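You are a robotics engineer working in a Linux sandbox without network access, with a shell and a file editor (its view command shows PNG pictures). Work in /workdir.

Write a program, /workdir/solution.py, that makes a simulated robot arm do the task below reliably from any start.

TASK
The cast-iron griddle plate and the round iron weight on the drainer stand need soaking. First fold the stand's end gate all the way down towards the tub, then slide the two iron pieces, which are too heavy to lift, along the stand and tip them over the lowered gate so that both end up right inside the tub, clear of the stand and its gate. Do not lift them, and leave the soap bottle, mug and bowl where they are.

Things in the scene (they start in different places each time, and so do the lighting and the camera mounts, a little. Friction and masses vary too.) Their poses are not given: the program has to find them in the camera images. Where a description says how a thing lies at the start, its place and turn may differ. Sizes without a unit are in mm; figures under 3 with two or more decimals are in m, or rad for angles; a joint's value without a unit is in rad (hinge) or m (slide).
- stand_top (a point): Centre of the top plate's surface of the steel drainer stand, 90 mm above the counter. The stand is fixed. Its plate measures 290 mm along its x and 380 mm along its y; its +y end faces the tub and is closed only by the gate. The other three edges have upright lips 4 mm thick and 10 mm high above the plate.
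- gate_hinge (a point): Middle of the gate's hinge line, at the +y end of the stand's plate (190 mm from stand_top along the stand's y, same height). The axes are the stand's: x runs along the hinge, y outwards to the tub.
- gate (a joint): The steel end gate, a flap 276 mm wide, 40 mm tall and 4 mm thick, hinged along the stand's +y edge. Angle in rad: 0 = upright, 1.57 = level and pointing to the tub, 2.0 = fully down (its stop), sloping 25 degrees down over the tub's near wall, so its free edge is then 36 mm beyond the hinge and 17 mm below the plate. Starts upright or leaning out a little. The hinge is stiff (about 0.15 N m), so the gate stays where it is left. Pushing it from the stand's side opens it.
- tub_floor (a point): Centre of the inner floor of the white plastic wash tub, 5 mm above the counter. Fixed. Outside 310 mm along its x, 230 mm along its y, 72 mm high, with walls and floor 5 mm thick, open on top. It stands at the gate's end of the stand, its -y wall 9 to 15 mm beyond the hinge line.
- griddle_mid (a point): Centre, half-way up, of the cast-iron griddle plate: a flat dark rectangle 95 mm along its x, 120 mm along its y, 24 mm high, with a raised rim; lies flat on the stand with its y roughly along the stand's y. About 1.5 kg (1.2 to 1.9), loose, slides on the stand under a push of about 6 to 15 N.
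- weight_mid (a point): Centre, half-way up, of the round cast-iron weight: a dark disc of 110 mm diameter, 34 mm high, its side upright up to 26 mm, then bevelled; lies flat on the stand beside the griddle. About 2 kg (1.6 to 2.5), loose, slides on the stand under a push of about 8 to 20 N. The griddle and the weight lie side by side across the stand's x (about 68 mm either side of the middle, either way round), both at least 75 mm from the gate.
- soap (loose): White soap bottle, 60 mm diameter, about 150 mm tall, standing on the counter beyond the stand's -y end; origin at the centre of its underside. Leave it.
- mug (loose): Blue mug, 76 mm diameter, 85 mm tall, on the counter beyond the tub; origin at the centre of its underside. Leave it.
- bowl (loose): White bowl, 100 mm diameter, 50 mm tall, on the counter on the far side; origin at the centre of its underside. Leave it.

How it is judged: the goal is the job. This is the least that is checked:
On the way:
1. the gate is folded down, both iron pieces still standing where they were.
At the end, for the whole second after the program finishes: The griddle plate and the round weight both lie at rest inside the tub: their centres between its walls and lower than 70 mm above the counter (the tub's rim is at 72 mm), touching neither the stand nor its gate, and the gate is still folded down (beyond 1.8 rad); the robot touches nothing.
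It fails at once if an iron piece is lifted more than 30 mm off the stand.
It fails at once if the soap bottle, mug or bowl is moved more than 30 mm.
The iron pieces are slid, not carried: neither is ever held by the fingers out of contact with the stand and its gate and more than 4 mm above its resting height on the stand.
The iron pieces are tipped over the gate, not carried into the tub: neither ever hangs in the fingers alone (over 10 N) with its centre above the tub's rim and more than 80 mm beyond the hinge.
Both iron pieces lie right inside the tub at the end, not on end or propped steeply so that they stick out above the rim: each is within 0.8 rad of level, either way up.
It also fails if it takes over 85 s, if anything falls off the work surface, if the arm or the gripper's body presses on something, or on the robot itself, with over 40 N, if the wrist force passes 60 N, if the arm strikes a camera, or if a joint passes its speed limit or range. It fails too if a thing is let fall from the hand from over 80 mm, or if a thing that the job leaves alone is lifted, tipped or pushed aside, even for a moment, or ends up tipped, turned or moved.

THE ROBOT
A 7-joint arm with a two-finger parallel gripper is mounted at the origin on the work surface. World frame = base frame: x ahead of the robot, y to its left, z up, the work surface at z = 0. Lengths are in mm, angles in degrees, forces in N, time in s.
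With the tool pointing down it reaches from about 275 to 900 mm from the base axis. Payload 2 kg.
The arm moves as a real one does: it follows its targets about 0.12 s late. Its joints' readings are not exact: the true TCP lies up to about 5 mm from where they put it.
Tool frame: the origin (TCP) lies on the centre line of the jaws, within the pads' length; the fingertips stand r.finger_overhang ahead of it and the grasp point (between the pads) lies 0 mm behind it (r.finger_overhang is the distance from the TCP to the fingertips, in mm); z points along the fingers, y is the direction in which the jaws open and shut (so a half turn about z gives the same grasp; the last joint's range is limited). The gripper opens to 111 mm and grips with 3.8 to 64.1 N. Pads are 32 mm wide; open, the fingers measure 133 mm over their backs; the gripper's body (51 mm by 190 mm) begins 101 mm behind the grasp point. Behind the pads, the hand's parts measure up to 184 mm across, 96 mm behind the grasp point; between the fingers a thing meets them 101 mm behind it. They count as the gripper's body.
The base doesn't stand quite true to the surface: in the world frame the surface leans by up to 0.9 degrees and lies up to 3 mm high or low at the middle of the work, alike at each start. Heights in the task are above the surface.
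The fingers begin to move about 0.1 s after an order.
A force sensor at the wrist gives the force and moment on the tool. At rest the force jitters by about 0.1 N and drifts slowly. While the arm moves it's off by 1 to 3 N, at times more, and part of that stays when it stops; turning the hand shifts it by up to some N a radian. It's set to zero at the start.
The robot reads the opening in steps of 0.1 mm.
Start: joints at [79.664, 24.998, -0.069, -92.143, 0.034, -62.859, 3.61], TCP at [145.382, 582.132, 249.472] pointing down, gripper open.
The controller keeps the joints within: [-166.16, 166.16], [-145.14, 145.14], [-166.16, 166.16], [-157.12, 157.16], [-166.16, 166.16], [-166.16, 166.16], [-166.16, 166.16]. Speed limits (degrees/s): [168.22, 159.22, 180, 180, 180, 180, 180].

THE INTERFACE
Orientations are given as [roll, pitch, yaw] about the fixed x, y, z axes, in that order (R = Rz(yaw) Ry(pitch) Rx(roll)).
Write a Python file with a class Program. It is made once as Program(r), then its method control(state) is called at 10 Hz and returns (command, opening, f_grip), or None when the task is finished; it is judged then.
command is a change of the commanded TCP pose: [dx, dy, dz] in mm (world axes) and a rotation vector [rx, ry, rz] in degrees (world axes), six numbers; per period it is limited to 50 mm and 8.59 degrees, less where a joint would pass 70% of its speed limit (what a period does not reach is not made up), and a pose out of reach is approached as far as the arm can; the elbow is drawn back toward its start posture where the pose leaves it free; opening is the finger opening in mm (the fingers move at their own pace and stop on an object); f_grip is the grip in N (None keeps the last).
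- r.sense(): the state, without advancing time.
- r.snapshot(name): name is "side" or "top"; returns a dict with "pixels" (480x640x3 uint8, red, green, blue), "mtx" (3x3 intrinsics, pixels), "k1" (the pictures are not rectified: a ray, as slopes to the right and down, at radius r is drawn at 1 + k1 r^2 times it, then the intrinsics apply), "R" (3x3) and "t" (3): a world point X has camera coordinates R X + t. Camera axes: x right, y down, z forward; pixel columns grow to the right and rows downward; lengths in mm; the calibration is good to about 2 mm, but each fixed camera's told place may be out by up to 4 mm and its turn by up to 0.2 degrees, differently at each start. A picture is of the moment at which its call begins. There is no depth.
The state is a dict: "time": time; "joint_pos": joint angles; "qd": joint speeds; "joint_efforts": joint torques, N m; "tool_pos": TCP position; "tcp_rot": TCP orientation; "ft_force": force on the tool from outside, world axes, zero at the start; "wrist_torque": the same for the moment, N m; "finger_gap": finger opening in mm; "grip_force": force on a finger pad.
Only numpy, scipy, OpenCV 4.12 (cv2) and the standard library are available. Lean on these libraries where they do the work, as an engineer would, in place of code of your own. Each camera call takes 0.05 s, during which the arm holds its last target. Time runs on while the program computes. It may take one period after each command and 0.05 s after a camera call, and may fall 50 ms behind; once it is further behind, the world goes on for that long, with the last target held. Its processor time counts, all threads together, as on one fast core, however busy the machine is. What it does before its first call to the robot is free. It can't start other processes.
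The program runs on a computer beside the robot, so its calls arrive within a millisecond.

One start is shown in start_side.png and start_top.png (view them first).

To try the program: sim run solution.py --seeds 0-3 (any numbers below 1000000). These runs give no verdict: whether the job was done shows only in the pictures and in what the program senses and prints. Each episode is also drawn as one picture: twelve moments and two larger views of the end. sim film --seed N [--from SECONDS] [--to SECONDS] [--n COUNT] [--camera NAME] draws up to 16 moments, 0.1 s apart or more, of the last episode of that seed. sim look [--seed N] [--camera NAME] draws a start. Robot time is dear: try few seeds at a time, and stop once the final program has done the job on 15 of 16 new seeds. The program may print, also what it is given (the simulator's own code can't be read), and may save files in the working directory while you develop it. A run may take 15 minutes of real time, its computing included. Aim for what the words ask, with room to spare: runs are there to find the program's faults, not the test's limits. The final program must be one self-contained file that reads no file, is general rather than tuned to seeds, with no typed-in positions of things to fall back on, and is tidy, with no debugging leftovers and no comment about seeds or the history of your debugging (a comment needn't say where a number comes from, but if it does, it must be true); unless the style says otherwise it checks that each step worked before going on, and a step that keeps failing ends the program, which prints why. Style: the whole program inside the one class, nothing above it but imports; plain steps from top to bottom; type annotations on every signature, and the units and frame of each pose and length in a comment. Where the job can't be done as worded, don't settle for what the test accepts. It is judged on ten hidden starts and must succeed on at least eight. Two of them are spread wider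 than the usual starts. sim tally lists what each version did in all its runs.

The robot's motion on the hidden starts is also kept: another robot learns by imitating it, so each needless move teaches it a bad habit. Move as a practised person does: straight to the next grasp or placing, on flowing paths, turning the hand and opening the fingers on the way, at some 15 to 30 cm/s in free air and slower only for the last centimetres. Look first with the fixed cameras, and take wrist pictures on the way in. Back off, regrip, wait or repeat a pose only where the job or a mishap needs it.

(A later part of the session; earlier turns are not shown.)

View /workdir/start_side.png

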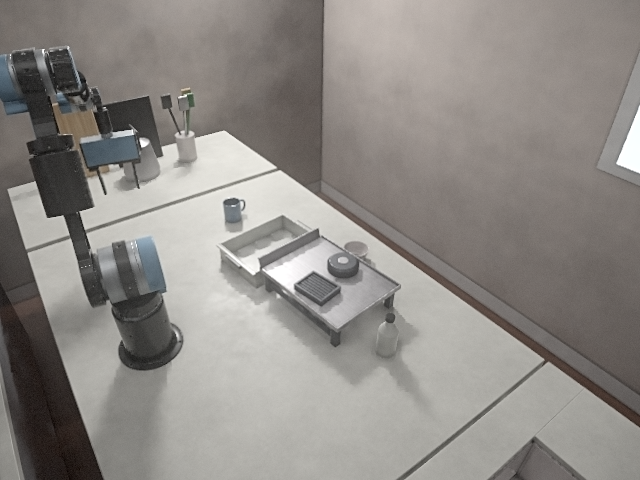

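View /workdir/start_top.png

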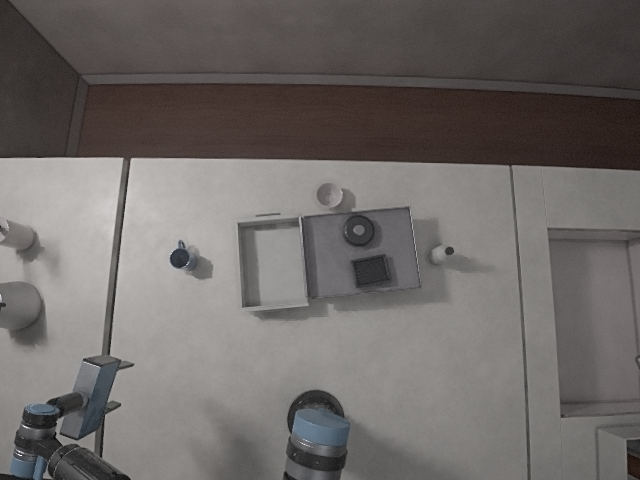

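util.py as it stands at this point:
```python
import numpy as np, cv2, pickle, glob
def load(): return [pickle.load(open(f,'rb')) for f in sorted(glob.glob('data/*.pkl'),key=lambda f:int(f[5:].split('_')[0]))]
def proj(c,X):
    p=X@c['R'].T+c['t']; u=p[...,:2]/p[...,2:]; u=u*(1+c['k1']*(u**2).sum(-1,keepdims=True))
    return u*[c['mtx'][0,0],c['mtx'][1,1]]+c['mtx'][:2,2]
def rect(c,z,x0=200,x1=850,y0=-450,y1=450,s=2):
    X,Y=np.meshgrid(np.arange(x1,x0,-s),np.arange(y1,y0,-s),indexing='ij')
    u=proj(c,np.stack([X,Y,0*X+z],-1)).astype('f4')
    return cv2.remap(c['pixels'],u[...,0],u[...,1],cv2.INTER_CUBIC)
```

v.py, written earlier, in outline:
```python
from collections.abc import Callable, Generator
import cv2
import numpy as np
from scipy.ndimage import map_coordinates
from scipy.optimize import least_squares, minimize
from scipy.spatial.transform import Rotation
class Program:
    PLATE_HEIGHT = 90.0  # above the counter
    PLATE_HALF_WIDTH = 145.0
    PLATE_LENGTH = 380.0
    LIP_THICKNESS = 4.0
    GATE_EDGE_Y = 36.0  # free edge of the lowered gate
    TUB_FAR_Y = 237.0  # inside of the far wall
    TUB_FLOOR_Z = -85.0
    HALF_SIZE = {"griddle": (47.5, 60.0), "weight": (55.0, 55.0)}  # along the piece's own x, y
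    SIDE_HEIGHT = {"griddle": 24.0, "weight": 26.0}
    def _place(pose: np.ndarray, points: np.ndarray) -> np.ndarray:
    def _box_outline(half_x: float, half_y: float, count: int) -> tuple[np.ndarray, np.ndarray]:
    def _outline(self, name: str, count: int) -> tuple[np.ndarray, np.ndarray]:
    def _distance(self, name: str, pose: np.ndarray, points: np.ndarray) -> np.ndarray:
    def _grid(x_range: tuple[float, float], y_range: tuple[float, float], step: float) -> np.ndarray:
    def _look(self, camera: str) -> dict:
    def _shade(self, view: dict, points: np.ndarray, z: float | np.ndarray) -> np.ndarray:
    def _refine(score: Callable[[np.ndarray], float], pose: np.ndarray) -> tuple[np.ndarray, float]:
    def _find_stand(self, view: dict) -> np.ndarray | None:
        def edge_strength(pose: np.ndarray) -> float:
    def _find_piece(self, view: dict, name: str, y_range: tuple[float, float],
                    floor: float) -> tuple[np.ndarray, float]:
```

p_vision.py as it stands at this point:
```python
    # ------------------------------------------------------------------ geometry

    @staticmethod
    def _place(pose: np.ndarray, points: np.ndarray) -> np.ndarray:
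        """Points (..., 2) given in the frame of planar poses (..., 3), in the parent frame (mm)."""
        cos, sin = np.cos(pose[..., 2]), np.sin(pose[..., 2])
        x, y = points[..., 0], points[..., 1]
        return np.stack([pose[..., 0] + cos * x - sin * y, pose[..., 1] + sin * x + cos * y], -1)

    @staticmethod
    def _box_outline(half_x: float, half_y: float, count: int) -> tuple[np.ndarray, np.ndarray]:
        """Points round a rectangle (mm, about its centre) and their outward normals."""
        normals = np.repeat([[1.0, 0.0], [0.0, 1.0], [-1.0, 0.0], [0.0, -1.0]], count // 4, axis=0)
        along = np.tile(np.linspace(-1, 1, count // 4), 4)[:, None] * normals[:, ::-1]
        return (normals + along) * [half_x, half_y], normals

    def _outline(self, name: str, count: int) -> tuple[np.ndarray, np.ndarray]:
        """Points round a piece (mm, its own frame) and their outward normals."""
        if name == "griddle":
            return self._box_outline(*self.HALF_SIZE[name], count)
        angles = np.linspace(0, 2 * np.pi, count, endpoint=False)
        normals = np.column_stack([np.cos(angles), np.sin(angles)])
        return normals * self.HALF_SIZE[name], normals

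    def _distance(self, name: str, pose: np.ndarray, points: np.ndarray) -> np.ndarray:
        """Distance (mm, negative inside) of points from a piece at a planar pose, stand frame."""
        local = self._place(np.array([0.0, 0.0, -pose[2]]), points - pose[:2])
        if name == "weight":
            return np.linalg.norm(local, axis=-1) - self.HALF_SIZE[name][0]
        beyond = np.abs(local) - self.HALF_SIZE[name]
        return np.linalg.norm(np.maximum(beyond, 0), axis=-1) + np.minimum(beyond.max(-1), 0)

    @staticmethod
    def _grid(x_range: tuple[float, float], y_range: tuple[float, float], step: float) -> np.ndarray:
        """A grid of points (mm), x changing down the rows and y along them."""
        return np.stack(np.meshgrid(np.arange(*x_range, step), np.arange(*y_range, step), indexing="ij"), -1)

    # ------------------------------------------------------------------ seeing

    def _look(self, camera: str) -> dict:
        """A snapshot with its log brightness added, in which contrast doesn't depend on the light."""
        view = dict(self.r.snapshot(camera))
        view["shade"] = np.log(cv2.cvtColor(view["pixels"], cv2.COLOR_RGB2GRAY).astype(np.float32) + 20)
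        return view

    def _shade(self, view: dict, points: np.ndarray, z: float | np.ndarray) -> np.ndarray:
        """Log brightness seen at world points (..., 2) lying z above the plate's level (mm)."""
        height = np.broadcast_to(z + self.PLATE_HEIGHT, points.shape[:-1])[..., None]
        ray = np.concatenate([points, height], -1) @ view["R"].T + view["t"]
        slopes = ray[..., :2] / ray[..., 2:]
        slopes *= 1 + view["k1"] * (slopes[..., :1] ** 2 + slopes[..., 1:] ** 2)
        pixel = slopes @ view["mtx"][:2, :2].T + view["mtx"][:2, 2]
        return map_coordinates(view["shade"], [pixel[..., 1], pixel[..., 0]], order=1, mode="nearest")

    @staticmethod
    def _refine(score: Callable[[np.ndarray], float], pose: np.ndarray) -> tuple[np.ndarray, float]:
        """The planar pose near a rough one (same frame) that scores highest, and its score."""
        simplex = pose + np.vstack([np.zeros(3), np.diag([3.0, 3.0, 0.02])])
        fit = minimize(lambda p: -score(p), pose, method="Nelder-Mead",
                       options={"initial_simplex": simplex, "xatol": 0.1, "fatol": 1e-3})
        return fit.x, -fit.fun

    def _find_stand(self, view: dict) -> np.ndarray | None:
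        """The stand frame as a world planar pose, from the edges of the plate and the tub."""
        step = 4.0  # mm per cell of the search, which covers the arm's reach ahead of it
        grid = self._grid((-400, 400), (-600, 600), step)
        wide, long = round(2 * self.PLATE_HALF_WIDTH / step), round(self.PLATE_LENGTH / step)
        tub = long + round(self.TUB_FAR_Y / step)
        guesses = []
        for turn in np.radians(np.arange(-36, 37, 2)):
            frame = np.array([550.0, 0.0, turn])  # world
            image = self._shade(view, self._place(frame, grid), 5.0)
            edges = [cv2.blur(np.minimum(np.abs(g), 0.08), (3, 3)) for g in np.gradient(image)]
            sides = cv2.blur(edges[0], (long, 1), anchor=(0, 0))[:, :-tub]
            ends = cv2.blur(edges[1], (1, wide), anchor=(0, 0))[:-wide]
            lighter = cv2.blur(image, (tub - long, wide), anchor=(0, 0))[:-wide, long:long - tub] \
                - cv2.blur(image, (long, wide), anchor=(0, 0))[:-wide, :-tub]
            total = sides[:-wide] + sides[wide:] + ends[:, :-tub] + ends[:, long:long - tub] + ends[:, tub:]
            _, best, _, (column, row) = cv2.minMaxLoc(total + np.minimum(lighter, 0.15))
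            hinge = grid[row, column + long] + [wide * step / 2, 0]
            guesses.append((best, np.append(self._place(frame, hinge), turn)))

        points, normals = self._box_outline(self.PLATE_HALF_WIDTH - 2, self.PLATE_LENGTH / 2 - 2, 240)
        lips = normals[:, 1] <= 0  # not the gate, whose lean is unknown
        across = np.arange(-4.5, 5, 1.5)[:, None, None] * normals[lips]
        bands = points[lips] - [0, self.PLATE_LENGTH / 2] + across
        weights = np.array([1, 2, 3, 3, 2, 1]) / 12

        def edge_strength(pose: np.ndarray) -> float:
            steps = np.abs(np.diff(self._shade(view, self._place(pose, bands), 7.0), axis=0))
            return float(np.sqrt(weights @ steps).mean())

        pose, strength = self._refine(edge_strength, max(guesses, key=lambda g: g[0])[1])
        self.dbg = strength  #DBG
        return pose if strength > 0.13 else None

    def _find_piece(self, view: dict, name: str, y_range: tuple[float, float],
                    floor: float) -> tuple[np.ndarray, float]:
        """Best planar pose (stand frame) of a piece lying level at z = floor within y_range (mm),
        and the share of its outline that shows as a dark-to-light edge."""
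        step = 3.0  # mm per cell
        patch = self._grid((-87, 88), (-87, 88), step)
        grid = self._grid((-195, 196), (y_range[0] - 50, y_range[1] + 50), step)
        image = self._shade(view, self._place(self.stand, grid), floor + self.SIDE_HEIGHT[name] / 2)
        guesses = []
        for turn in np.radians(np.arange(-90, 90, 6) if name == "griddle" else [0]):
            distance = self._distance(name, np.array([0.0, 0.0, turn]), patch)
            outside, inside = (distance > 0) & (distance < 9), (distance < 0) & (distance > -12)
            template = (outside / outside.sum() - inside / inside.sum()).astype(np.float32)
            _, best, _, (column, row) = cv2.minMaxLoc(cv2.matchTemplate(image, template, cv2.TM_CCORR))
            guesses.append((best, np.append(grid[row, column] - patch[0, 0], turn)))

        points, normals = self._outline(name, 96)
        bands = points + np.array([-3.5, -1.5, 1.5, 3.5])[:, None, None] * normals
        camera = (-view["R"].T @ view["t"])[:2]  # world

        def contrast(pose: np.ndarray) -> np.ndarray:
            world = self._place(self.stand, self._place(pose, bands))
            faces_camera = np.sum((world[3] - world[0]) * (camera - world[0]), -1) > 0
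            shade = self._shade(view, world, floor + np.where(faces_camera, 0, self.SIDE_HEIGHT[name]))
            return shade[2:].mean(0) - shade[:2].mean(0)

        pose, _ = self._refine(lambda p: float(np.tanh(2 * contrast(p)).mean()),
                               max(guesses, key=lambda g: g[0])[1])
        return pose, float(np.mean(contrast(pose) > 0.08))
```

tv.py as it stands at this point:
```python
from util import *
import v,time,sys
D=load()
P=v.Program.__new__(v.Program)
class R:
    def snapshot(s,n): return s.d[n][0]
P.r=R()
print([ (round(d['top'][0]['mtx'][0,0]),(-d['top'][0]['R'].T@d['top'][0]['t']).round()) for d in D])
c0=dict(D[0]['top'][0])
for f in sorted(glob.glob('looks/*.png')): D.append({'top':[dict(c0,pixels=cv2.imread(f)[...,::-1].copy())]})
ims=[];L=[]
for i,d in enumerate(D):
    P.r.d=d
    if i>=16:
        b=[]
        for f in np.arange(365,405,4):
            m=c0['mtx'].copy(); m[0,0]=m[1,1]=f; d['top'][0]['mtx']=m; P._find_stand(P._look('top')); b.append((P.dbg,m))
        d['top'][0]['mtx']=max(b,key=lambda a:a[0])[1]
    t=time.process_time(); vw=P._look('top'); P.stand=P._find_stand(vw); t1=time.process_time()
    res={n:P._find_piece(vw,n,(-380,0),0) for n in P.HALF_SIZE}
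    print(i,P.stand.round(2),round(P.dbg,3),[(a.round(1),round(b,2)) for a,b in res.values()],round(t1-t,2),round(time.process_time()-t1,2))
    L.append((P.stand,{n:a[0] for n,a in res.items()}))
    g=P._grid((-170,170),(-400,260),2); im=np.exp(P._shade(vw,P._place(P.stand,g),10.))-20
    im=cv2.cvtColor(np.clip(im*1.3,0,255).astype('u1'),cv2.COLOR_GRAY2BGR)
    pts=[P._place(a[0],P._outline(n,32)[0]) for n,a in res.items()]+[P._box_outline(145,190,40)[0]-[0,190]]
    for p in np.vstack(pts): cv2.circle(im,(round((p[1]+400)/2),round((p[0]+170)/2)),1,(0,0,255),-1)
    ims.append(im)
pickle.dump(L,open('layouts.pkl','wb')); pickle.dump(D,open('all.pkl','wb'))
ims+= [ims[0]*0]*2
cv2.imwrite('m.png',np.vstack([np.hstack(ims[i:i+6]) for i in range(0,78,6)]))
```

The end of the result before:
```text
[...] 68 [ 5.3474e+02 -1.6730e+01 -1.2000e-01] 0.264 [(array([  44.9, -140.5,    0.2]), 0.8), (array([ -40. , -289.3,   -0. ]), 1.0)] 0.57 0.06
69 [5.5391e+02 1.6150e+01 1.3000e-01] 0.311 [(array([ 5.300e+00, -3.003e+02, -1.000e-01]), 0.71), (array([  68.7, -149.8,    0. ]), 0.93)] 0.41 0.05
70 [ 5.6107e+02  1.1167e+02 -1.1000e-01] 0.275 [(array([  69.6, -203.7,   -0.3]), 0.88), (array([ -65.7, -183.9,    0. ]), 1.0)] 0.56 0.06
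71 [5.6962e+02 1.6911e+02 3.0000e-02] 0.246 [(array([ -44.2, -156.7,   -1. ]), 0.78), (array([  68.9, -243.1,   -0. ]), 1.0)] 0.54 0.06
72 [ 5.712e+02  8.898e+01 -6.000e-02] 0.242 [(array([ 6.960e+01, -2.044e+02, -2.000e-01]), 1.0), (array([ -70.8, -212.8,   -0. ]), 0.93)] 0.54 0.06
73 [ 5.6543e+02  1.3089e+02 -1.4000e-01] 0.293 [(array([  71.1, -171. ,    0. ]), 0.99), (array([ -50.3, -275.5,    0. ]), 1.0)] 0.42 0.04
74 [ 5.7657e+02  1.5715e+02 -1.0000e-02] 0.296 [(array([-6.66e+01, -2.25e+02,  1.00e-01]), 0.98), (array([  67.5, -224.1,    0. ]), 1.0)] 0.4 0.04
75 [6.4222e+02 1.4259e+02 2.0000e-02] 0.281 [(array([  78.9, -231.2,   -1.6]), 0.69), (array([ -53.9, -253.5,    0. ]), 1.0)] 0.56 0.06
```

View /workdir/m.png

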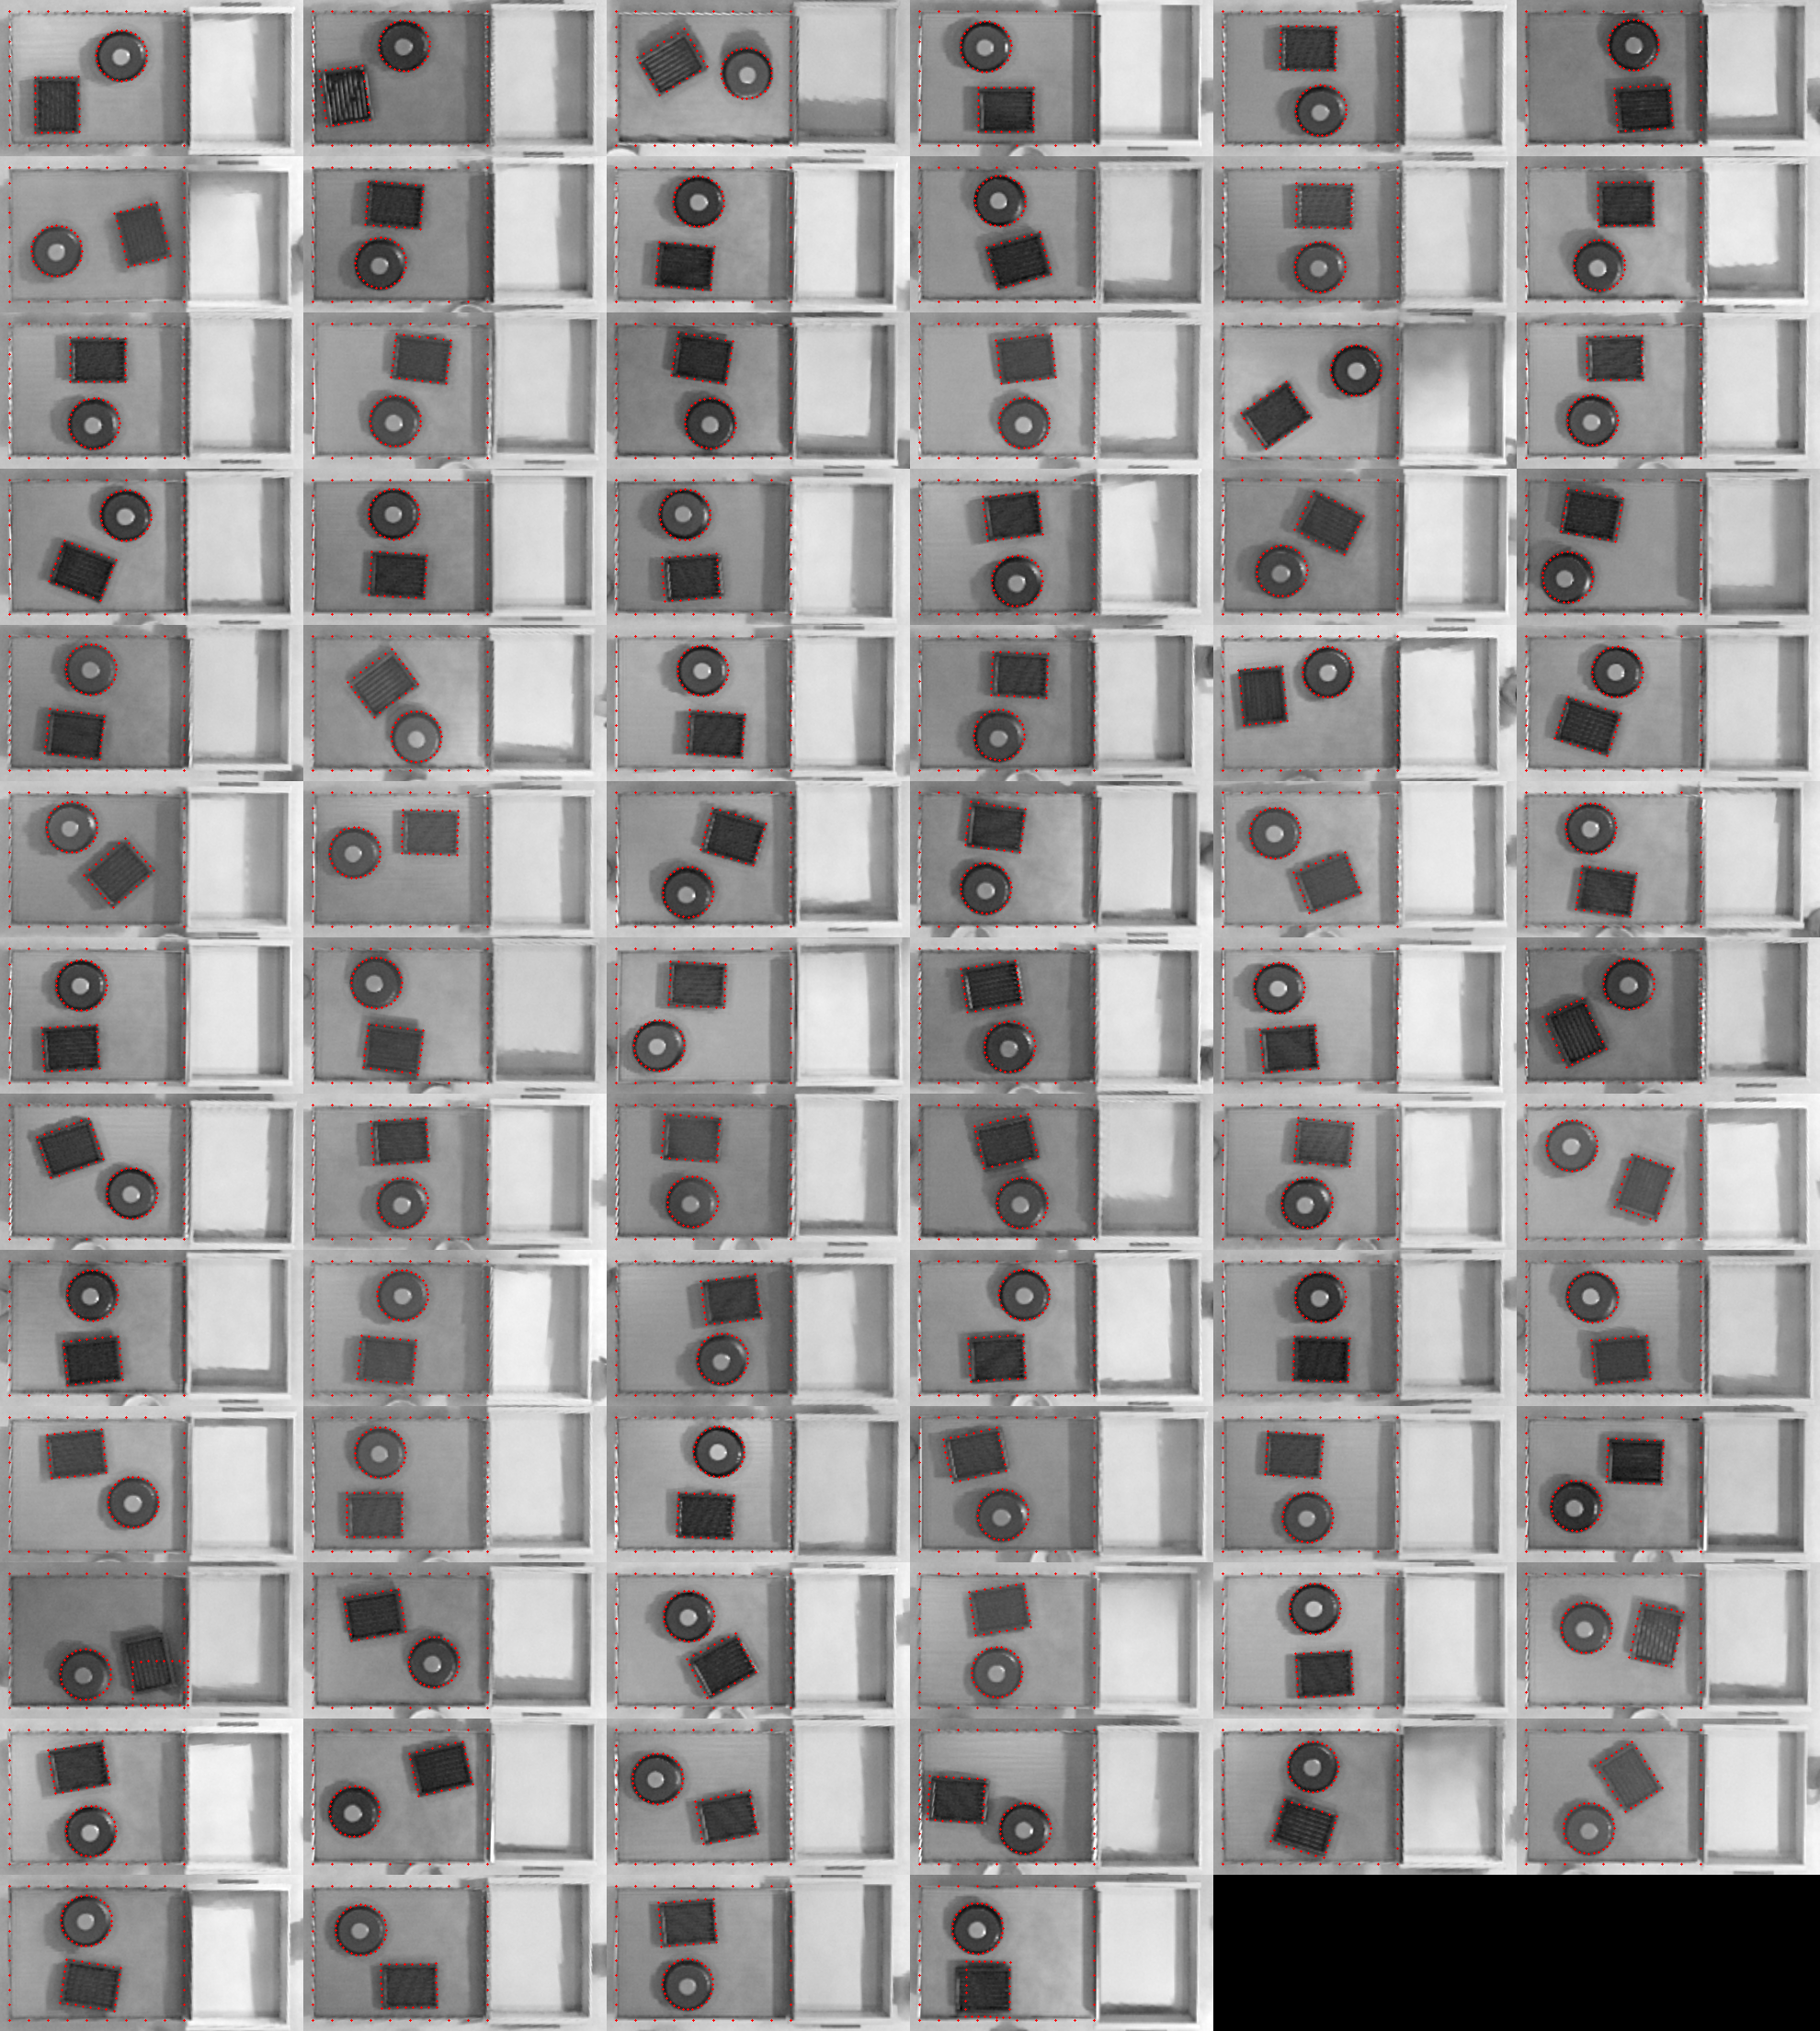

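```bash
cd /workdir; python3 - <<'E'
s=open('p_vision.py').read()
s=s.replace('''        grid = self._grid((-195, 196), (y_range[0] - 50, y_range[1] + 50), step)
        image = self._shade(view, self._place(self.stand, grid), floor + self.SIDE_HEIGHT[name] / 2)
''','''        grid = self._grid((-189, 190), (y_range[0] - 40, y_range[1] + 40), step)
        view = dict(view, shade=cv2.morphologyEx(view["shade"], cv2.MORPH_OPEN, np.ones((3, 3))))  # no glints
        image = self._shade(view, self._place(self.stand, grid), floor + self.SIDE_HEIGHT[name] / 2)
        image = np.minimum(image, np.median(image[15:-15, 15:-15]))  # no lighter than what the piece lies on
''')
s=s.replace('''        pose, _ = self._refine(lambda p: float(np.tanh(2 * contrast(p)).mean()),
                               max(guesses, key=lambda g: g[0])[1])
''','''        def score(pose: np.ndarray) -> float:
            return float(np.tanh(3 * contrast(pose)).mean())

        pose, _ = self._refine(score, max(guesses, key=lambda g: g[0] + score(g[1]) / 3)[1])
''')
s=s.replace("np.arange(-36, 37, 2)","np.arange(-30, 31, 2.5)").replace("self._grid((-400, 400), (-600, 600), step)","self._grid((-360, 360), (-560, 620), step)")
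open('p_vision.py','w').write(s)
s=open('tv.py').read()
s=s.replace("if i>=16:","if 0:").replace("    print(i,P","    if min(b for a,b in res.values())<.9 or i in (60,75): print(i,P").replace("print([ (round","0 and print([ (round")
open('tv.py','w').write("import numpy as np; np.set_printoptions(suppress=True)\n"+s)
E
cat > p_plan.py <<'E'
    # ------------------------------------------------------------------ planning

    def _finger_outline(self, gap: float) -> np.ndarray:
        """Points round both fingertips (mm), in the frame of the hand's planar pose."""
        across = gap / 2 + np.array([0.0, self.FINGER_THICKNESS])
        return np.array([[side * x, y * self.FINGER_HALF_WIDTH]
                         for side in (-1, 1) for x in across for y in (-1, 0, 1)])

    def _plan_slide(self, name: str, pose: np.ndarray, heading: float, lane: float,
                    others: dict[str, np.ndarray]) -> dict:
        """A smooth slide from a planar pose to x = lane at the hinge, starting near a hand heading.

        The piece must stay seated on both fingertips and clear of the lips and of the other piece.
        Returns its cost, the hand's planar poses, the finger gap and the stand-off (mm from the
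        piece's centre back to the hand).
        """
        share = np.linspace(0, 1, 16)
        bezier = np.column_stack([(1 - share) ** 3, 3 * share * (1 - share) ** 2,
                                  3 * share ** 2 * (1 - share), share ** 3])
        is_round = name == "weight"
        outline = self._place(np.array([0.0, 0.0, pose[2] - heading]), self._outline(name, 20)[0])
        half_width, half_length = self.HALF_SIZE[name] if is_round else outline.max(0)
        gap = 60.0 if is_round else 2 * half_width - 34
        depth = np.sqrt(half_length ** 2 - gap ** 2 / 4) if is_round else half_length
        stand_off = depth + self.FINGER_HALF_WIDTH
        fingers = self._finger_outline(gap)

        def roll_out(p: np.ndarray) -> tuple[np.ndarray, np.ndarray, np.ndarray]:
            """Planar poses of the piece and the hand, and the angle from heading to travel."""
            headings = bezier @ [p[0] if is_round else heading, *p[1:4]]
            drift = bezier @ p[4:]
            y = np.linspace(pose[1], max(0.0, pose[1] + 10), len(share))
            slope = -np.tan(np.clip(headings + drift, -1.35, 1.35))
            x = pose[0] + np.append(0, np.cumsum((slope[1:] + slope[:-1]) / 2 * np.diff(y)))
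            piece = np.column_stack([x, y, headings])
            entry = np.append(self._place(piece[0], np.array([0, -stand_off - self.ENTRY_GAP])), headings[0])
            hand = np.column_stack([self._place(piece, np.array([0, -stand_off])), headings])
            return piece, np.vstack([entry, hand]), drift

        def residuals(p: np.ndarray) -> np.ndarray:
            piece, hand, drift = roll_out(p)
            rim, tips = self._place(piece[:, None], outline), self._place(hand[:, None], fingers)
            bend = np.diff(piece[:, 2]) / np.linalg.norm(np.diff(piece[:, :2], axis=0), axis=1)
            # Where the line of the push crosses the line of the fingertips (mm from their middle).
            lever = (0 if is_round else self.FRICTION_RADIUS ** 2) * bend + depth * np.tan(drift[1:])
            excess = [np.abs(lever) - gap / 2, (np.abs(drift) - (0.55 if is_round else 0.4)) * 60,
                      np.abs(rim[..., 0]).max(1) - (self.PLATE_HALF_WIDTH - self.LIP_THICKNESS - 6),
                      -tips[:1, :, 1].min(1) - self.PLATE_LENGTH - 10,
                      (self._wrist_turn(hand) - self.WRIST_TURN_LIMIT) * 200]
            for other, other_pose in others.items():
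                excess += [(6 - self._distance(other, other_pose, rim).min(1)) / 2,
                           (9 - self._distance(other, other_pose, tips).min(1)) * 2]
            return np.concatenate([[(piece[-1, 0] - lane) / 6, piece[-1, 2] / 0.1, drift[-1] / 0.5, p[0] / 2],
                                   bend * 40, drift, np.maximum(np.concatenate(excess), 0) / 3])

        fit = least_squares(residuals, np.array([heading, heading / 2, 0, 0, 0, 0, 0, 0]) + 0.01,
                            method="lm", ftol=0.01, max_nfev=120)
        piece, hand, _ = roll_out(fit.x)
        return {"name": name, "cost": fit.cost, "hand": hand, "gap": gap, "stand_off": stand_off,
                "lane": piece[-1, 0]}

    def _plan_piece(self, name: str, pieces: dict[str, np.ndarray], lane: float) -> dict:
        """The cheapest slide of one of the pieces to x = lane (mm), over the sides it can be pushed from."""
        pose = pieces[name]
        others = {other: pieces[other] for other in pieces if other != name}
        if name == "griddle":
            headings = [h for h in pose[2] % (np.pi / 2) - np.array([0, np.pi / 2]) if abs(h) < 1.4]
        else:
            headings = [0.0, 0.9 * np.sign(pose[0] - lane)] if others else [0.0]
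        return min((self._plan_slide(name, pose, h, lane, others) for h in headings), key=lambda s: s["cost"])

    def _plan_job(self, pieces: dict[str, np.ndarray]) -> list[dict]:
        """The order of the pieces and a slide for each, into opposite halves of the tub."""
        options = []
        for first, second in (("griddle", "weight"), ("weight", "griddle")):
            dx, dy = pieces[first][:2] - pieces[second][:2]
            for side in (-1, 1):
                if dy > -100 and side * dx > -60:  # the first needn't overtake or cross the second
                    one = self._plan_piece(first, pieces, side * self.LANE)
                    lane = np.clip(2 * self.LANE - side * one["lane"], self.LANE, 80)
                    options.append([one, self._plan_piece(second, {second: pieces[second]}, -side * lane)])
        return min(options, key=lambda slides: sum(s["cost"] for s in slides))

    def _wrist_turn(self, hand: np.ndarray) -> np.ndarray:
        """How far the last joint is turned (rad) at planar hand poses (n, 3) in the stand frame."""
        world = self._place(self.stand, hand[:, :2])
        return np.abs(np.pi / 2 + self.stand[2] + hand[:, 2] - np.arctan2(world[:, 1], world[:, 0]))

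E
cat >> p_head.py <<'E'
    FRICTION_RADIUS = 70.0  # lever arm of the friction under the griddle
    LANE = 68.0  # x, either side of the middle, at which a piece crosses the gate

    # The hand (mm, rad).
    FINGER_THICKNESS = 11.0
    FINGER_HALF_WIDTH = 16.0
    ENTRY_GAP = 12.0  # the fingers come down this far behind a piece
    WRIST_TURN_LIMIT = 2.75

E
cat p_head.py p_vision.py p_plan.py > v.py; cat > tp.py <<'E'
from util import *
import v,time
P=v.Program.__new__(v.Program); L=pickle.load(open('layouts.pkl','rb')); out=[]
for i,(P.stand,pc) in enumerate(L):
    t=time.process_time(); pl=P._plan_job(pc); t=time.process_time()-t
    im=np.full((340,440,3),255,'u1'); px=lambda p:np.round(np.stack([p[...,1]+420,p[...,0]+170],-1)).astype('i4')
    cv2.rectangle(im,(40,25),(420,315),(0,0,0))
    for n in pc:
        cv2.polylines(im,[cv2.convexHull(px(P._place(pc[n],P._outline(n,32)[0])))],True,(0,0,0),2)
    for s,c in zip(pl,[(0,0,255),(255,0,0)]):
        for h in s['hand'][::4]:
            f=px(P._place(h,P._finger_outline(s['gap'])))
            cv2.polylines(im,[cv2.convexHull(f[:6]),cv2.convexHull(f[6:])],True,c)
        cv2.polylines(im,[px(P._place(s['hand'],np.array([0,s['stand_off']])))],False,c)
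    c=sum(s['cost'] for s in pl)
    cv2.putText(im,'%d c%.1f t%.2f '%(i,c,t)+' '.join('%d/%d'%(s['lane'],np.degrees(s['hand'][-1,2])) for s in pl),(5,18),0,.6,(0,0,0))
    out.append((c,t,im))
out.sort(key=lambda a:-a[0]); print(max(a[1] for a in out),np.mean([a[1] for a in out])); ims=[a[2] for a in out]
ims=ims[:18]+ims[40:42]
cv2.imwrite('m2.png',np.vstack([np.hstack(ims[i:i+4]) for i in range(0,20,4)]))
E
export OMP_NUM_THREADS=1; python3 tv.py; python3 tp.py
```

View /workdir/m2.png

```text
1 [583.11  62.26  -0.14] 0.326 [(array([  37.7, -311.3,   -1.4]), 0.71), (array([ -70.8, -181.2,    0. ]), 0.97)] 0.23 0.04
25 [596.51 180.27   0.18] 0.226 [(array([ -45.8, -226.4,    0.6]), 0.82), (array([  72.4, -153.3,   -0. ]), 0.97)] 0.21 0.04
30 [583.84  15.92   0.04] 0.263 [(array([  28.1, -142. ,    0.7]), 0.8), (array([ -69.8, -244.8,   -0. ]), 1.0)] 0.23 0.04
31 [537.01  22.96  -0.08] 0.25 [(array([ -58.6, -130.2,   -0. ]), 0.76), (array([ -14.5, -289.9,    0. ]), 1.0)] 0.22 0.05
34 [578.04 137.62  -0.08] 0.228 [(array([  48.2, -155.9,    0.3]), 0.88), (array([ -57.3, -267.1,    0. ]), 1.0)] 0.22 0.04
37 [551.66  19.2    0.13] 0.238 [(array([  72.9, -208.4,   -0.1]), 0.9), (array([ -69.3, -244.5,   -0. ]), 1.0)] 0.21 0.05
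39 [570.96 130.48   0.16] 0.286 [(array([ -64.5, -226.5,    0.2]), 0.97), (array([  64.4, -186.5,    0. ]), 0.81)] 0.23 0.04
43 [566.27  55.05   0.04] 0.252 [(array([ -67. , -194. ,    0.1]), 0.79), (array([  64.3, -186.9,    0. ]), 0.92)] 0.24 0.05
44 [598.9   32.18   0.1 ] 0.288 [(array([ -71.2, -214.9,   -0.1]), 0.83), (array([  65.3, -215.5,    0. ]), 0.93)] 0.22 0.05
47 [578.98 129.92  -0.14] 0.205 [(array([  31.3, -130.4,    1.2]), 0.75), (array([ -59.1, -281. ,    0. ]), 1.0)] 0.22 0.05
50 [650.04  -5.8   -0.18] 0.264 [(array([ -61.7, -137.5,    0.1]), 0.74), (array([  64.6, -152.7,    0. ]), 0.96)] 0.23 0.04
55 [597.92  84.46  -0.13] 0.264 [(array([  66.2, -247.3,   -0. ]), 0.75), (array([ -68.8, -233.4,    0. ]), 1.0)] 0.22 0.05
57 [603.27  41.89  -0.05] 0.295 [(array([ -63.2, -255.7,    0.2]), 0.88), (array([  66. , -202.4,    0. ]), 0.94)] 0.22 0.05
60 [452.32 -15.39   0.08] 0.279 [(array([  80.4, -220.8,   -1.6]), 0.55), (array([  73.2, -214.9,   -0. ]), 0.8)] 0.21 0.04
65 [607.44  44.6    0.09] 0.24 [(array([ -13.1, -103.4,    1.4]), 0.85), (array([ -27.2, -252.1,   -0. ]), 0.96)] 0.28 0.04
68 [536.02 -10.93  -0.12] 0.255 [(array([  44.9, -145.2,    0.2]), 0.73), (array([ -38.9, -291. ,    0. ]), 1.0)] 0.23 0.04
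70 [563.37 115.77  -0.11] 0.26 [(array([  67.8, -206.8,   -0.3]), 0.75), (array([ -66. , -187.1,    0. ]), 1.0)] 0.27 0.05
71 [569.78 170.55   0.03] 0.244 [(array([ -43.2, -157.9,   -1. ]), 0.81), (array([  69.3, -244. ,    0. ]), 1.0)] 0.26 0.05
75 [641.99 148.37   0.01] 0.257 [(array([  68.6, -245. ,   -0. ]), 0.89), (array([ -52.3, -256.6,    0. ]), 1.0)] 0.27 0.05
0.2848427080000002 0.0849586467894737
```

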